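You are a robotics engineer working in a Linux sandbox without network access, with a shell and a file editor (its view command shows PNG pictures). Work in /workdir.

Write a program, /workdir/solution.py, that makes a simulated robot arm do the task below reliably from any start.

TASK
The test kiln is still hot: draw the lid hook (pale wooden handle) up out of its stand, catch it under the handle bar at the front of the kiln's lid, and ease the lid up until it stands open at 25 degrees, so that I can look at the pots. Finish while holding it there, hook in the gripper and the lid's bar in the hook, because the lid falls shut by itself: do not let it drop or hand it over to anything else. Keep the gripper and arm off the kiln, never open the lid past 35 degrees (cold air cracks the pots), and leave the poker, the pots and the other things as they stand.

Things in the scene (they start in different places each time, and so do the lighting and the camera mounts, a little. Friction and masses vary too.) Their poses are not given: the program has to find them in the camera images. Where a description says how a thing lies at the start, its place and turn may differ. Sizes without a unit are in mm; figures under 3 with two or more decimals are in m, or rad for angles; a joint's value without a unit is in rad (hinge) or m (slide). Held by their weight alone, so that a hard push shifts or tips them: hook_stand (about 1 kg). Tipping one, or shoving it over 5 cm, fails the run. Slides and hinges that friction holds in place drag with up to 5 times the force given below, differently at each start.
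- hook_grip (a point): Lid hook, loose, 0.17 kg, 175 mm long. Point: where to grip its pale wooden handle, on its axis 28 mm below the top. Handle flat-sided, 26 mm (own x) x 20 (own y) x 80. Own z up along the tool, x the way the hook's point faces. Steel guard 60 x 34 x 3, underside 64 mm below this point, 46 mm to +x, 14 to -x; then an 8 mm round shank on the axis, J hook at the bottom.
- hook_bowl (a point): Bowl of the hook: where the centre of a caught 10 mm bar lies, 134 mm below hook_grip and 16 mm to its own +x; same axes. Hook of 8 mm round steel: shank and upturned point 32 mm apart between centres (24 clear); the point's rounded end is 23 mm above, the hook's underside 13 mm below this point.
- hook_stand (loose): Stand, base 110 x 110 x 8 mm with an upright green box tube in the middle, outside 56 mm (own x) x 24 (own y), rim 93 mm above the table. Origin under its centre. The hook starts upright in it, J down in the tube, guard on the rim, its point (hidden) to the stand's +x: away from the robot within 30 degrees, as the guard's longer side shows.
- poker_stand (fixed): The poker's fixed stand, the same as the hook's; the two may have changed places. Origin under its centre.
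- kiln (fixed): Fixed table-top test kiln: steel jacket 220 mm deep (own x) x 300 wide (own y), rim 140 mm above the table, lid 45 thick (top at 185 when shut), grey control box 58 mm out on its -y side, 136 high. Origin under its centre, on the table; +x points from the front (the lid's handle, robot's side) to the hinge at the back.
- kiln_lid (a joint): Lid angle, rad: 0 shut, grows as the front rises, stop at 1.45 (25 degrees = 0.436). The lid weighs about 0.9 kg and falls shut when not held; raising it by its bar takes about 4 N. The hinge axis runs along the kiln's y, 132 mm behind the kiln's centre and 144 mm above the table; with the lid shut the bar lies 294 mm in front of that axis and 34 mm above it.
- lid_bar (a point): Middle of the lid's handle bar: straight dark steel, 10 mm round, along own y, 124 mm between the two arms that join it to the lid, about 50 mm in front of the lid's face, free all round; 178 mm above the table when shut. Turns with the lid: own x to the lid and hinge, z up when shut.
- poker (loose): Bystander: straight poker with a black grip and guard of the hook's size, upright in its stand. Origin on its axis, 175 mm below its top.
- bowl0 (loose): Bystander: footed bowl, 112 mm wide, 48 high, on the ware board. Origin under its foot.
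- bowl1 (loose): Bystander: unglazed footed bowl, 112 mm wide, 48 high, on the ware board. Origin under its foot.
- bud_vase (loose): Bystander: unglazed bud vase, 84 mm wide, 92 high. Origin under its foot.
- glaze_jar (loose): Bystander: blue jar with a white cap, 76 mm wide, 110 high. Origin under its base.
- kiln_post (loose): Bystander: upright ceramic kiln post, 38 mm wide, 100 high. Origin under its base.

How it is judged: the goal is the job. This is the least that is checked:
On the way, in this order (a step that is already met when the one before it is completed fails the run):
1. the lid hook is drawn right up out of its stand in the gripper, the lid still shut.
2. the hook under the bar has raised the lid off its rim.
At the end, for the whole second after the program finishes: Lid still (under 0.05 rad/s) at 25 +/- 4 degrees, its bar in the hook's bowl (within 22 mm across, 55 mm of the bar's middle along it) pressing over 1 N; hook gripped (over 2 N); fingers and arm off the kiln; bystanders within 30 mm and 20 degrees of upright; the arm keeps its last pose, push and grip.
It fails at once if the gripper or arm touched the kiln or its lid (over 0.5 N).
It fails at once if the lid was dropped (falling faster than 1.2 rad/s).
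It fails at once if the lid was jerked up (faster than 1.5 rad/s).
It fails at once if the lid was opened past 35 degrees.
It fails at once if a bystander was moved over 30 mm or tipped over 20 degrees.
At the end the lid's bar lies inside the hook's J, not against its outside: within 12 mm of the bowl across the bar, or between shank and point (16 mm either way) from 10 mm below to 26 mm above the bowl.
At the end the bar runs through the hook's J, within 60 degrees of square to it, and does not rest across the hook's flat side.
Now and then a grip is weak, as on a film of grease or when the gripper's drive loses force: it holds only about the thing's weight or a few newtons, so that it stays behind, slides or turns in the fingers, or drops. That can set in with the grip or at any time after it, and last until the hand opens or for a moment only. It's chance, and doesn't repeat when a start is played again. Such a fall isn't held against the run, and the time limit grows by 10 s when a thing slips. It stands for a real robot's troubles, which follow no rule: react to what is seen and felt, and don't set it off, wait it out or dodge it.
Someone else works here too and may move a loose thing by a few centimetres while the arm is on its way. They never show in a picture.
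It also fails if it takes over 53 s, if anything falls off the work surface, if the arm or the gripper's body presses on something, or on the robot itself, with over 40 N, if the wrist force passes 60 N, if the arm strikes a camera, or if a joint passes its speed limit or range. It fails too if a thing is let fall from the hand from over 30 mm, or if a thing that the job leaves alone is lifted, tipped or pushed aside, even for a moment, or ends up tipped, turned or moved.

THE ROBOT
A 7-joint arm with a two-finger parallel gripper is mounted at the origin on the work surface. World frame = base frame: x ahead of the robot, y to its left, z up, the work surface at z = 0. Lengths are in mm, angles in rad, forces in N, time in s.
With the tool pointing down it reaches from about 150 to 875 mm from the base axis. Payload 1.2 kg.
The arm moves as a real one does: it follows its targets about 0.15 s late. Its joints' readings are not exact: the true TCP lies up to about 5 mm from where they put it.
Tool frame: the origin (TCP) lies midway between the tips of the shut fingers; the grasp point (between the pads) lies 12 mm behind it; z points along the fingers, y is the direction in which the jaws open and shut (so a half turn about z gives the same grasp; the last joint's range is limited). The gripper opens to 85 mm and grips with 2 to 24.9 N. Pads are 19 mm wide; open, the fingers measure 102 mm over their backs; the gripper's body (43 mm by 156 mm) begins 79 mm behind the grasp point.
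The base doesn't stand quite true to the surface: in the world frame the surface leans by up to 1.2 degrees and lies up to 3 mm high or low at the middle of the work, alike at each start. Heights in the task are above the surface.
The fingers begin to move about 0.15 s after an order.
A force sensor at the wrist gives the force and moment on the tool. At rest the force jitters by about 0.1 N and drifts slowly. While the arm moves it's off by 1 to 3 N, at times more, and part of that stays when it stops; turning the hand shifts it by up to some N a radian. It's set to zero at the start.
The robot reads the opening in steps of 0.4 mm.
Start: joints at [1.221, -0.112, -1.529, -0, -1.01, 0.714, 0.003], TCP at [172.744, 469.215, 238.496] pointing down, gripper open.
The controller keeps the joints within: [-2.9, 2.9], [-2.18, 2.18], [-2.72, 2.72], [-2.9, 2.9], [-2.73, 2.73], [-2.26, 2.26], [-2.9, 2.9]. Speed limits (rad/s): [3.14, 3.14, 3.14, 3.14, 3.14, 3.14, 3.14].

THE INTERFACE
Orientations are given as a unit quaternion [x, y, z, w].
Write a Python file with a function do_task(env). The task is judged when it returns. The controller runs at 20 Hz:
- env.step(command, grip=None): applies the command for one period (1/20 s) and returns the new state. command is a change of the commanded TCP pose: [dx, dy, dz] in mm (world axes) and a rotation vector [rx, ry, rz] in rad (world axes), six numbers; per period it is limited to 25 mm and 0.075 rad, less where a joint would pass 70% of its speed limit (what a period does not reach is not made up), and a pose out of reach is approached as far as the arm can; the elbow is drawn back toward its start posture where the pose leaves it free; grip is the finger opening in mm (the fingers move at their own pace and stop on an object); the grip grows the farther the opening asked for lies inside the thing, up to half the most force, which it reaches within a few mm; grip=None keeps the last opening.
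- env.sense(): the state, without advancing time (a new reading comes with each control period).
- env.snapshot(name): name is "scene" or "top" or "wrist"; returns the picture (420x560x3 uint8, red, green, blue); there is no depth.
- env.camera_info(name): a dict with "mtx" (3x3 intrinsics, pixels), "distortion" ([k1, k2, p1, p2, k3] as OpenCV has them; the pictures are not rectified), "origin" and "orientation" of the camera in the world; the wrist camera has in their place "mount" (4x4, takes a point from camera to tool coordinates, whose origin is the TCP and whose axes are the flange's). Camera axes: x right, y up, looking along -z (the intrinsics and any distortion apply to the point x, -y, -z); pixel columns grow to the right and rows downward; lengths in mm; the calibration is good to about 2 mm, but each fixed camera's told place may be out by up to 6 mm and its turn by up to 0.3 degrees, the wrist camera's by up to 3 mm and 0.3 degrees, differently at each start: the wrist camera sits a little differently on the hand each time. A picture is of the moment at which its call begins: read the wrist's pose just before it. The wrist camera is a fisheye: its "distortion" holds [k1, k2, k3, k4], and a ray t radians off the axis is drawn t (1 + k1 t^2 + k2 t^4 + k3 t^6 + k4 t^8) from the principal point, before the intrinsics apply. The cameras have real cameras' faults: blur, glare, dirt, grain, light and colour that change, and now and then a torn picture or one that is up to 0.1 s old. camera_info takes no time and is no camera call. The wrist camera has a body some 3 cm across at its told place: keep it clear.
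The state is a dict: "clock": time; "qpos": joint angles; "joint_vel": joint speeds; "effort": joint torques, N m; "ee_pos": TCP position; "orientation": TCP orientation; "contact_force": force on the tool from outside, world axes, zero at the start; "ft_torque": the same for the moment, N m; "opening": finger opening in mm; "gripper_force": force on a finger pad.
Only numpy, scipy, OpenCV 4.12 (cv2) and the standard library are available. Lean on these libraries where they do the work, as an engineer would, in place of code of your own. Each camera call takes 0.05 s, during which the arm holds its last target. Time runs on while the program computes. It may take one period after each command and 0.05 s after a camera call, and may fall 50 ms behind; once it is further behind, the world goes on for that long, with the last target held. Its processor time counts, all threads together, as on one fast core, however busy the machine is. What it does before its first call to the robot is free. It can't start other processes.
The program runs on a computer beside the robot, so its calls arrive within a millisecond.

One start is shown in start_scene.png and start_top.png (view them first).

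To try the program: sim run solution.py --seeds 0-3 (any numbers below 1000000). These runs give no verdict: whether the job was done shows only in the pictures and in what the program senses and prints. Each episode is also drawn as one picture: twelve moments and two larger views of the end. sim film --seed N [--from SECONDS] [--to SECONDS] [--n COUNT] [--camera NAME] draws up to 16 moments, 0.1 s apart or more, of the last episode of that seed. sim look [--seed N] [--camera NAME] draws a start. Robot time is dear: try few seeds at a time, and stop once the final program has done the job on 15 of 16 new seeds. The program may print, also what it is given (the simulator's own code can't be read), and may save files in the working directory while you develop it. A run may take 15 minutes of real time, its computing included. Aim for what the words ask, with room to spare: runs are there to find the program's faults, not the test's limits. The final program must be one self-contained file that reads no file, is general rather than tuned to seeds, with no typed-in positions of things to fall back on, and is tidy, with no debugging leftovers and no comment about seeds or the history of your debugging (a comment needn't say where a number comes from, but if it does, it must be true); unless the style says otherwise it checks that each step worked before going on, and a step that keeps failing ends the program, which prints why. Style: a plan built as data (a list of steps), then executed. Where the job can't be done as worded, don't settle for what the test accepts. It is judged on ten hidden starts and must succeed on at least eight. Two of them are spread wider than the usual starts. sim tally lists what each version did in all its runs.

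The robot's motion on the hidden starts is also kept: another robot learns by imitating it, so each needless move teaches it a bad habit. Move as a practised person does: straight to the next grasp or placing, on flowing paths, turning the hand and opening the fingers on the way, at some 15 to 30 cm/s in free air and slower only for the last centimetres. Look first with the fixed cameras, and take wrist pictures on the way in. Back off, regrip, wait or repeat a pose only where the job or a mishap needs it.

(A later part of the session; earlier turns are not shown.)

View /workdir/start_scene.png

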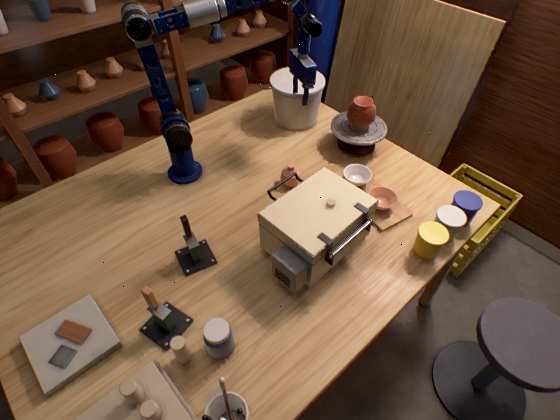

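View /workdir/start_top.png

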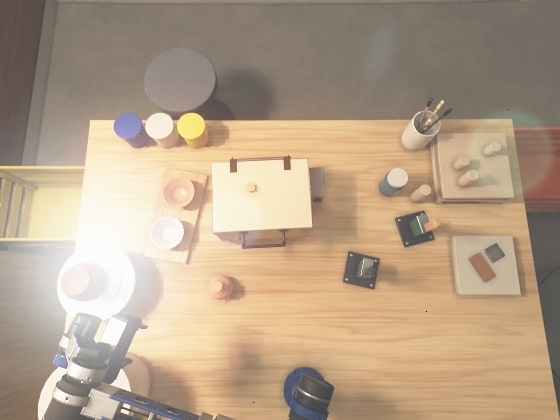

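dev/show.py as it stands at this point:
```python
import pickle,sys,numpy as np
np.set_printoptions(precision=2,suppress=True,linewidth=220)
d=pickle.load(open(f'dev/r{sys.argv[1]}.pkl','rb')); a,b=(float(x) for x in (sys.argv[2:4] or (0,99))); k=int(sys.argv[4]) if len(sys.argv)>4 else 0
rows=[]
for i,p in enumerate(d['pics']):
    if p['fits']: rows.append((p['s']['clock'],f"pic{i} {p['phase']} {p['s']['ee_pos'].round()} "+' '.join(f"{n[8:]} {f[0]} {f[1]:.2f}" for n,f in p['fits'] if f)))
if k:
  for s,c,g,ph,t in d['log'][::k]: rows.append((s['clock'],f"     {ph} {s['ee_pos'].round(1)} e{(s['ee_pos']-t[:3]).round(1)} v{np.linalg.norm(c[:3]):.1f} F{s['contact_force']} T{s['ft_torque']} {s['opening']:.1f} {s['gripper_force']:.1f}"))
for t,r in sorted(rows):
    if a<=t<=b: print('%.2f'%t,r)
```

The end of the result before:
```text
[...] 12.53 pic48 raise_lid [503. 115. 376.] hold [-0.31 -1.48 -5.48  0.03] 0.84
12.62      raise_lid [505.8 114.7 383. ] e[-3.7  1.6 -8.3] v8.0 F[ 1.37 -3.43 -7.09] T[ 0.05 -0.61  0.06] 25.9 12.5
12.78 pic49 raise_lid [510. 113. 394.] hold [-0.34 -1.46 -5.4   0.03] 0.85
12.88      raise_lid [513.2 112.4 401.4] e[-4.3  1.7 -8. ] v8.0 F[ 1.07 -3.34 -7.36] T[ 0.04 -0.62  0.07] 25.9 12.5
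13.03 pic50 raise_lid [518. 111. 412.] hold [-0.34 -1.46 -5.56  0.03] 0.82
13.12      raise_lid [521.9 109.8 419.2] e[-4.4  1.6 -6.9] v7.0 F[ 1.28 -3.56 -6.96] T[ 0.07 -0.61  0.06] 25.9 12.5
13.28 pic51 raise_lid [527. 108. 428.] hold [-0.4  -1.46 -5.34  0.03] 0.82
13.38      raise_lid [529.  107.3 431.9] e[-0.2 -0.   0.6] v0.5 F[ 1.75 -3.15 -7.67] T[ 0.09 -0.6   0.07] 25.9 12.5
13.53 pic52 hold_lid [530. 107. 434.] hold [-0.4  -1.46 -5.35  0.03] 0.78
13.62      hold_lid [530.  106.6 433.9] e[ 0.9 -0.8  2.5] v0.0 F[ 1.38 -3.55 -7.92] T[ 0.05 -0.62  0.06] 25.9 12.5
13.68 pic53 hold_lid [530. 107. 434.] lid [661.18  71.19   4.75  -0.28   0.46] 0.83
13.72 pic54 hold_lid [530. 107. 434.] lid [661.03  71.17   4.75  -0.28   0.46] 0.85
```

View /workdir/pics/film_55_1.png

```bash
cd /workdir; python3 dev/show.py 1 5.5 99 3
```

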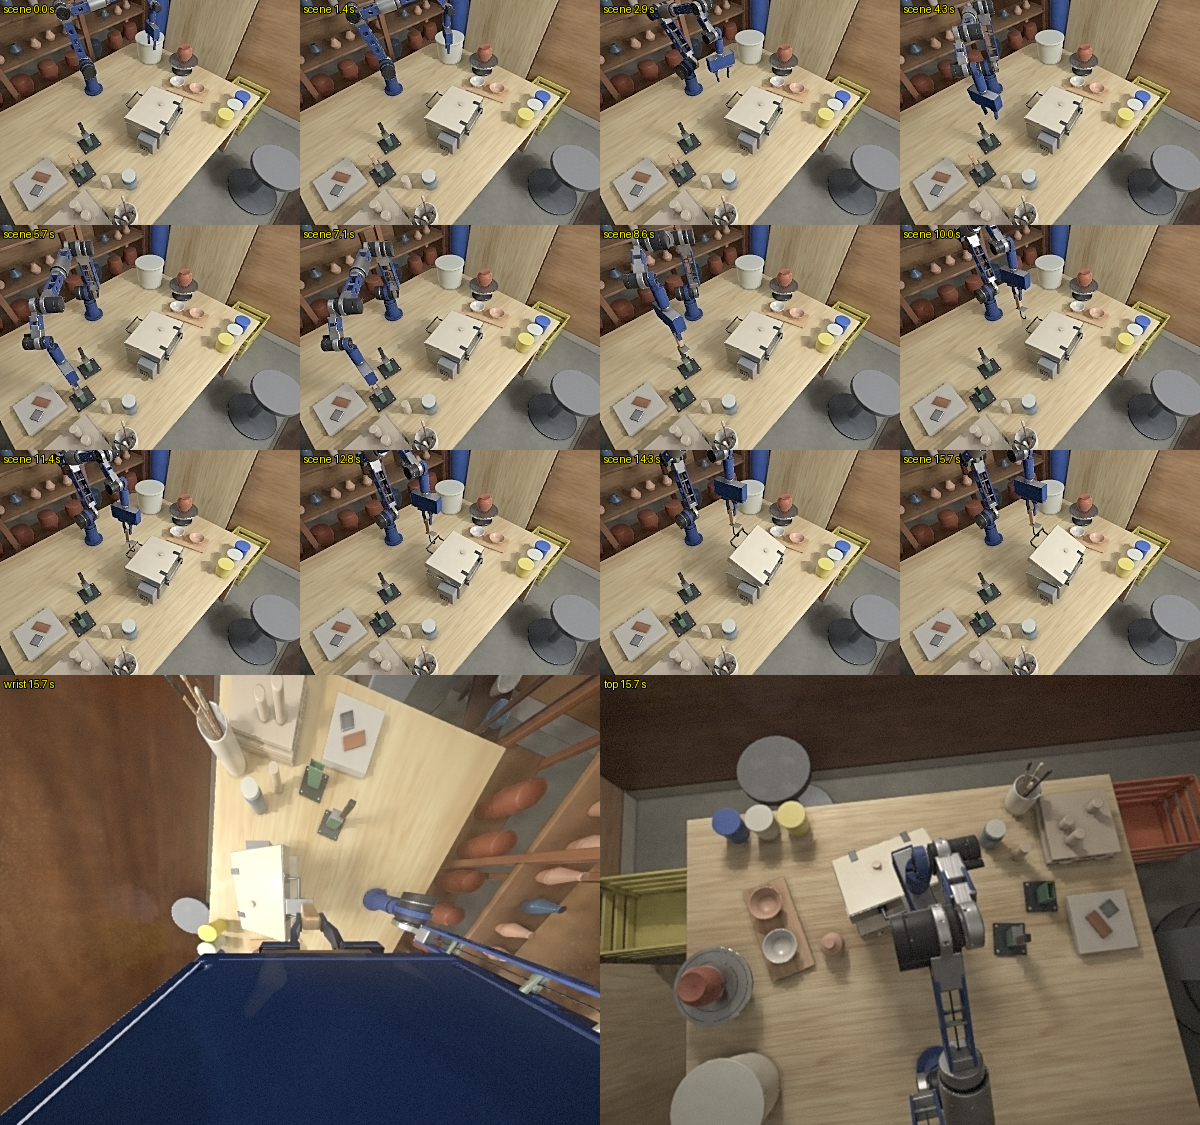

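```text
5.58 pic14 reach_handle [ 503. -434.  184.] stand [ 517.51 -442.54    4.62   -0.07   -0.48    2.39   -0.01] 0.84
5.67      reach_handle [ 504.7 -433.3  175.2] e[ 2.8  5.  17. ] v7.7 F[-1.54  2.32 -0.35] T[0.01 0.01 0.04] 60.1 0.0
5.78 pic15 reach_handle [ 505. -433.  168.] stand [ 518.   -442.19    3.     -0.07   -0.75    2.35   -0.01] 0.80
5.88      reach_handle [ 504.2 -434.1  160.5] e[ 2.4  4.9 10.5] v2.8 F[-2.06  1.98 -0.27] T[0.01 0.01 0.04] 60.1 0.0
5.97 pic16 reach_handle [ 503. -435.  157.] stand [ 518.18 -443.35    1.49   -0.07   -1.23    4.1    -0.01] 0.76
6.08      grip_handle [ 502.8 -435.8  155. ] e[1.3 3.2 5.4] v0.1 F[-1.8   1.9   0.37] T[0.01 0.01 0.04] 60.1 0.0
6.22      grip_handle [ 502.4 -436.4  154.5] e[0.9 2.6 4.9] v0.2 F[-1.79  2.54  0.11] T[0.01 0.   0.04] 57.2 0.0
6.38      grip_handle [ 502.1 -436.6  154.3] e[0.7 2.5 4.6] v0.4 F[-2.23  2.55  0.05] T[0.01 0.01 0.04] 39.6 0.0
6.53      grip_handle [ 500.9 -436.3  153.9] e[-0.6  2.7  4.3] v0.5 F[-2.1   1.87  1.4 ] T[0.02 0.06 0.12] 25.9 12.4
6.53 pic17 grip_handle [ 501. -436.  154.] hold [ 2.77 -2.55 -6.45  0.01] 0.71
6.58 pic18 grip_handle [ 501. -437.  154.] hold [ 2.74 -2.63 -7.01  0.02] 0.73
6.72 pic19 draw_hook [ 501. -437.  154.] hold [ 2.76 -2.59 -6.8   0.02] 0.72
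6.83      draw_hook [ 501.4 -437.   153.8] e[-0.   2.1 -5.8] v5.8 F[-2.3   3.26  3.81] T[0.21 0.06 0.07] 25.9 12.3
6.88 pic20 draw_hook [ 501. -437.  154.] hold [ 2.75 -2.56 -6.81  0.01] 0.78
7.03      draw_hook [ 500.7 -437.   159.9] e[ -0.7   2.  -18.8] v6.0 F[-2.12  2.18 -2.23] T[0.02 0.01 0.04] 25.9 12.3
7.03 pic21 draw_hook [ 501. -437.  160.] hold [ 2.75 -2.57 -7.36  0.02] 0.76
7.17 pic22 draw_hook [ 501. -437.  175.] hold [ 2.77 -2.55 -7.58  0.02] 0.69
7.28      draw_hook [ 502.1 -438.4  190.7] e[  0.6   0.6 -23.2] v15.2 F[-1.55  0.74 -2.27] T[0.01 0.01 0.04] 25.9 12.3
7.33 pic23 draw_hook [ 503. -439.  198.] hold [ 2.74 -2.55 -8.45  0.02] 0.69
7.47      carry_to_bar [ 501.8 -438.2  222.6] e[  0.3   0.9 -20.2] v7.3 F[-1.6   2.12 -0.56] T[0.02 0.02 0.04] 25.9 12.3
7.58 pic24 carry_to_bar [ 502. -438.  239.] hold [ 2.66 -2.52 -8.4   0.02] 0.75
7.67      carry_to_bar [ 502.3 -438.6  255.1] e[  0.8   0.5 -24.5] v19.9 F[-1.54  0.6  -1.7 ] T[0.01 0.01 0.04] 25.9 12.3
7.83      carry_to_bar [ 501.3 -437.7  287.8] e[  0.5  -0.7 -27.4] v11.8 F[-3.28  4.26  0.71] T[0.03 0.04 0.04] 25.9 12.3
7.83 pic25 carry_to_bar [ 501. -438.  288.] hold [ 2.77 -2.55 -8.8   0.02] 0.69
8.03      carry_to_bar [ 498.7 -434.6  328.7] e[  4.9 -20.1 -21.1] v10.6 F[-1.91  3.65 -1.29] T[-0.04 -0.05  0.04] 25.9 12.3
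8.07 pic26 carry_to_bar [ 495. -430.  338.] hold [ 2.7  -2.52 -7.53  0.01] 0.67
8.22      carry_to_bar [ 490.7 -407.1  357.2] e[ 10.2 -36.   -0.3] v12.0 F[-1.67  1.41 -2.41] T[-0.1  -0.11  0.04] 25.9 12.3
8.32 pic27 carry_to_bar [ 483. -382.  363.] hold [ 2.63 -2.52 -6.34 -0.01] 0.61
8.43      carry_to_bar [ 478.4 -356.7  365. ] e[ 12.1 -31.5   7.5] v24.0 F[-1.99  2.69 -0.71] T[0.08 0.16 0.05] 25.9 12.3
8.57      carry_to_bar [ 466.4 -322.9  364.9] e[ 10.7 -32.1   7.3] v12.0 F[-1.8   3.05 -1.96] T[0.04 0.21 0.03] 25.9 12.3
8.57 pic28 carry_to_bar [ 466. -323.  365.] hold [ 2.6  -2.52 -6.55 -0.  ] 0.56
8.78      carry_to_bar [ 456.1 -277.8  365.1] e[ 14.6 -32.9   7.5] v12.0 F[-0.75  1.27 -1.9 ] T[-0.02 -0.06  0.04] 25.9 12.3
8.82 pic29 carry_to_bar [ 450. -264.  365.] hold [ 2.65 -2.53 -9.35  0.02] 0.47
8.97      carry_to_bar [ 441.3 -234.   365.3] e[ 14.  -35.    7.7] v12.0 F[-1.62  0.21 -3.1 ] T[-0.06 -0.2   0.04] 25.9 12.3
9.07 pic30 carry_to_bar [ 430. -211.  365.] hold [ 2.73 -2.53 -8.2   0.02] 0.51
9.18      carry_to_bar [ 425.4 -183.6  365.6] e[ 12.2 -30.4   8.1] v24.0 F[-0.67  5.74 -1.53] T[ 0.29 -0.08  0.04] 25.9 12.3
9.32      carry_to_bar [ 412.4 -153.6  365.4] e[  9.8 -34.8   7.8] v12.0 F[-3.48  1.12 -1.04] T[-0.08  0.2   0.01] 25.9 12.3
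9.32 pic31 carry_to_bar [ 412. -154.  365.] hold [ 2.71 -2.54 -7.04  0.03] 0.67 lid [582.18  73.68   0.09   0.25  -0.  ] 0.77
9.53      carry_to_bar [ 401.4 -108.3  365.4] e[ 13.  -35.4   7.8] v12.0 F[-2.64  0.98 -2.24] T[ 0.01 -0.02  0.04] 25.9 12.4
9.57 pic32 carry_to_bar [395. -96. 365.] hold [ 2.8  -2.54 -6.51  0.03] 0.77 lid [578.99  74.07   3.66   0.26   0.  ] 0.64
9.72      carry_to_bar [387.8 -61.  365.2] e[ 14.1 -33.1   9.4] v11.6 F[-0.62  0.13 -3.05] T[-0.14 -0.19  0.04] 25.9 12.4
9.82 pic33 carry_to_bar [378. -39. 364.] hold [ 2.7  -2.5  -5.77  0.05] 0.81 lid [580.09  75.26   3.59   0.26   0.  ] 0.74
9.93      carry_to_bar [371.  -14.8 360.2] e[  8.6 -20.2  22. ] v18.5 F[-2.3   4.38 -1.57] T[0.5  0.11 0.11] 25.9 12.4
10.07      carry_to_bar [365.3   4.  344.3] e[ 5.7 -9.7 28.9] v7.9 F[-0.88  1.94 -1.36] T[0.06 0.02 0.03] 25.9 12.4
10.07 pic34 carry_to_bar [365.   4. 344.] hold [ 2.7  -2.51 -5.37  0.06] 0.75 lid [579.47  76.05   4.67   0.25   0.  ] 0.81
10.28      catch_bar [361.1  15.5 315.7] e[ 1.7  1.5 28.1] v6.0 F[-1.51  0.22 -1.1 ] T[0.02 0.01 0.03] 25.9 12.4
10.32 pic35 catch_bar [361.  16. 308.] hold [ 2.65 -2.46 -5.42  0.06] 0.75 lid [579.52  75.9    4.22   0.25   0.  ] 0.67
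10.47      catch_bar [360.   16.1 290.3] e[-3.7  1.7 18.8] v3.2 F[-1.86  1.23 -1.73] T[-0.    0.07  0.03] 25.9 12.4
10.57 pic36 catch_bar [363.  16. 281.] hold [  2.7   -2.47 -10.14   0.08] 0.73 lid [579.38  76.05   4.41   0.25   0.  ] 0.64
10.68      catch_bar [367.9  16.4 275.4] e[-9.  -1.1  8.4] v7.7 F[-2.68  1.26 -2.15] T[0.01 0.01 0.04] 25.9 12.4
10.82      catch_bar [376.1  17.8 268.5] e[-12.3  -2.9   1.4] v4.0 F[-3.35  2.83 -1.86] T[0.01 0.07 0.03] 25.9 12.4
10.82 pic37 catch_bar [376.  18. 269.] hold [ 2.67 -2.44 -5.57  0.06] 0.77 lid [580.08  75.68   3.9    0.25   0.  ] 0.74
11.03      catch_bar [392.4  21.8 269.8] e[-9.3 -2.7 -1.8] v3.3 F[-2.94  1.36 -1.59] T[0.01 0.03 0.04] 25.9 12.4
11.07 pic38 catch_bar [396.  23. 271.] hold [  2.68  -2.44 -10.54   0.08] 0.77 lid [580.6   75.97   3.52   0.25   0.  ] 0.76
11.22      catch_bar [403.5  25.7 277.2] e[-2.4  0.5 -8. ] v4.0 F[-2.27  2.3  -2.1 ] T[0.01 0.03 0.04] 25.9 12.4
11.32 pic39 catch_bar [405.  26. 285.] hold [  2.65  -2.42 -10.09   0.08] 0.75 lid [580.63  76.09   2.61   0.25   0.  ] 0.79
11.43      catch_bar [408.2  26.  292.7] e[ 1.8  1.9 -7.9] v7.4 F[-1.33  1.86 -2.69] T[ 0.01 -0.09  0.04] 25.9 12.4
11.47 pic40 lift_lid [408.  26. 296.] hold [  2.66  -2.4  -10.23   0.09] 0.69
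11.62      lift_lid [406.6  25.5 305.9] e[-0.5  1.8 -4.9] v2.1 F[-2.4   1.36 -2.11] T[0.01 0.02 0.03] 25.9 12.4
11.62 pic41 lift_lid [407.  25. 306.] hold [  2.67  -2.38 -10.65   0.08] 0.79
11.78 pic42 lift_lid [407.  25. 311.] hold [  2.64  -2.35 -10.14   0.08] 0.75
11.88      lift_lid [407.8  24.8 315.4] e[-0.1  1.  -5.2] v4.0 F[-2.29  2.06 -5.74] T[ 0.1  -0.02  0.04] 25.9 12.4
11.93 pic43 lift_lid [408.  25. 318.] hold [  2.65  -2.34 -10.67   0.08] 0.76
12.07      lift_lid [408.7  24.9 324.4] e[-0.3  0.8 -4.1] v2.0 F[-1.23  2.72 -7.26] T[ 0.2  -0.02  0.04] 25.9 12.4
12.07 pic44 lift_lid [409.  25. 324.] hold [  2.64  -2.32 -10.12   0.08] 0.73
12.22 pic45 lift_lid [410.  25. 331.] hold [ 2.67 -2.35 -9.39  0.08] 0.73
12.32      raise_lid [410.3  25.1 335. ] e[-0.7  0.6 -4.2] v4.9 F[-1.26  2.32 -6.5 ] T[ 0.25 -0.02  0.05] 25.9 12.4
12.47      raise_lid [412.   25.2 342.7] e[-1.4  0.5 -6.1] v3.6 F[-2.27  2.67 -6.42] T[ 0.3  -0.04  0.05] 25.9 12.4
12.47 pic46 raise_lid [412.  25. 343.] hold [ 2.64 -2.33 -9.65  0.08] 0.73
12.68      raise_lid [415.2  25.3 355.7] e[-2.3  0.  -8.5] v4.0 F[-1.53  3.33 -5.15] T[ 0.37 -0.08  0.05] 25.9 12.4
12.72 pic47 raise_lid [416.  25. 360.] hold [  2.67  -2.29 -10.18   0.08] 0.72
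12.88      raise_lid [419.3  26.1 370.7] e[-3.  -0.5 -8.7] v4.0 F[-0.72  2.89 -7.2 ] T[ 0.35 -0.18  0.05] 25.9 12.4
12.97 pic48 raise_lid [422.  27. 379.] hold [  2.68  -2.29 -10.78   0.09] 0.74
13.07      raise_lid [424.3  27.4 386.2] e[-3.6 -0.6 -8.1] v8.0 F[-1.53  3.64 -6.45] T[ 0.34 -0.18  0.05] 25.9 12.4
13.22      raise_lid [428.8  28.6 397.6] e[-3.8 -0.6 -7.7] v4.0 F[-0.41  2.58 -6.2 ] T[ 0.31 -0.14  0.05] 25.9 12.4
13.22 pic49 raise_lid [429.  29. 398.] hold [  2.68  -2.27 -10.55   0.09] 0.72
13.43      raise_lid [435.   30.2 411.7] e[-4.6 -0.8 -7.8] v4.0 F[-1.15  2.2  -7.33] T[ 0.29 -0.14  0.04] 25.9 12.4
13.47 pic50 raise_lid [437.  31. 416.] hold [  2.7   -2.26 -10.84   0.09] 0.73
13.62      raise_lid [441.9  32.  425.5] e[-4.2 -0.6 -6. ] v2.5 F[-0.9   2.52 -6.71] T[ 0.28 -0.14  0.05] 25.9 12.4
13.72 pic51 raise_lid [445.  33. 432.] hold [ 2.68 -2.23 -9.78  0.08] 0.74
13.82      raise_lid [447.3  33.4 435.3] e[-0.5  0.3  0.7] v0.5 F[-0.8   2.65 -7.34] T[ 0.28 -0.13  0.04] 25.9 12.4
13.97      hold_lid [448.4  33.7 437.1] e[0.5 0.6 2.4] v0.0 F[-0.95  2.63 -6.72] T[ 0.29 -0.15  0.04] 25.9 12.4
13.97 pic52 hold_lid [448.  34. 437.] hold [  2.69  -2.22 -10.49   0.08] 0.78
14.12 pic53 hold_lid [449.  34. 437.] lid [579.62  75.72   3.85   0.25   0.45] 0.74
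14.18 pic54 hold_lid [449.  34. 437.] lid [579.65  75.75   3.88   0.25   0.45] 0.73
```

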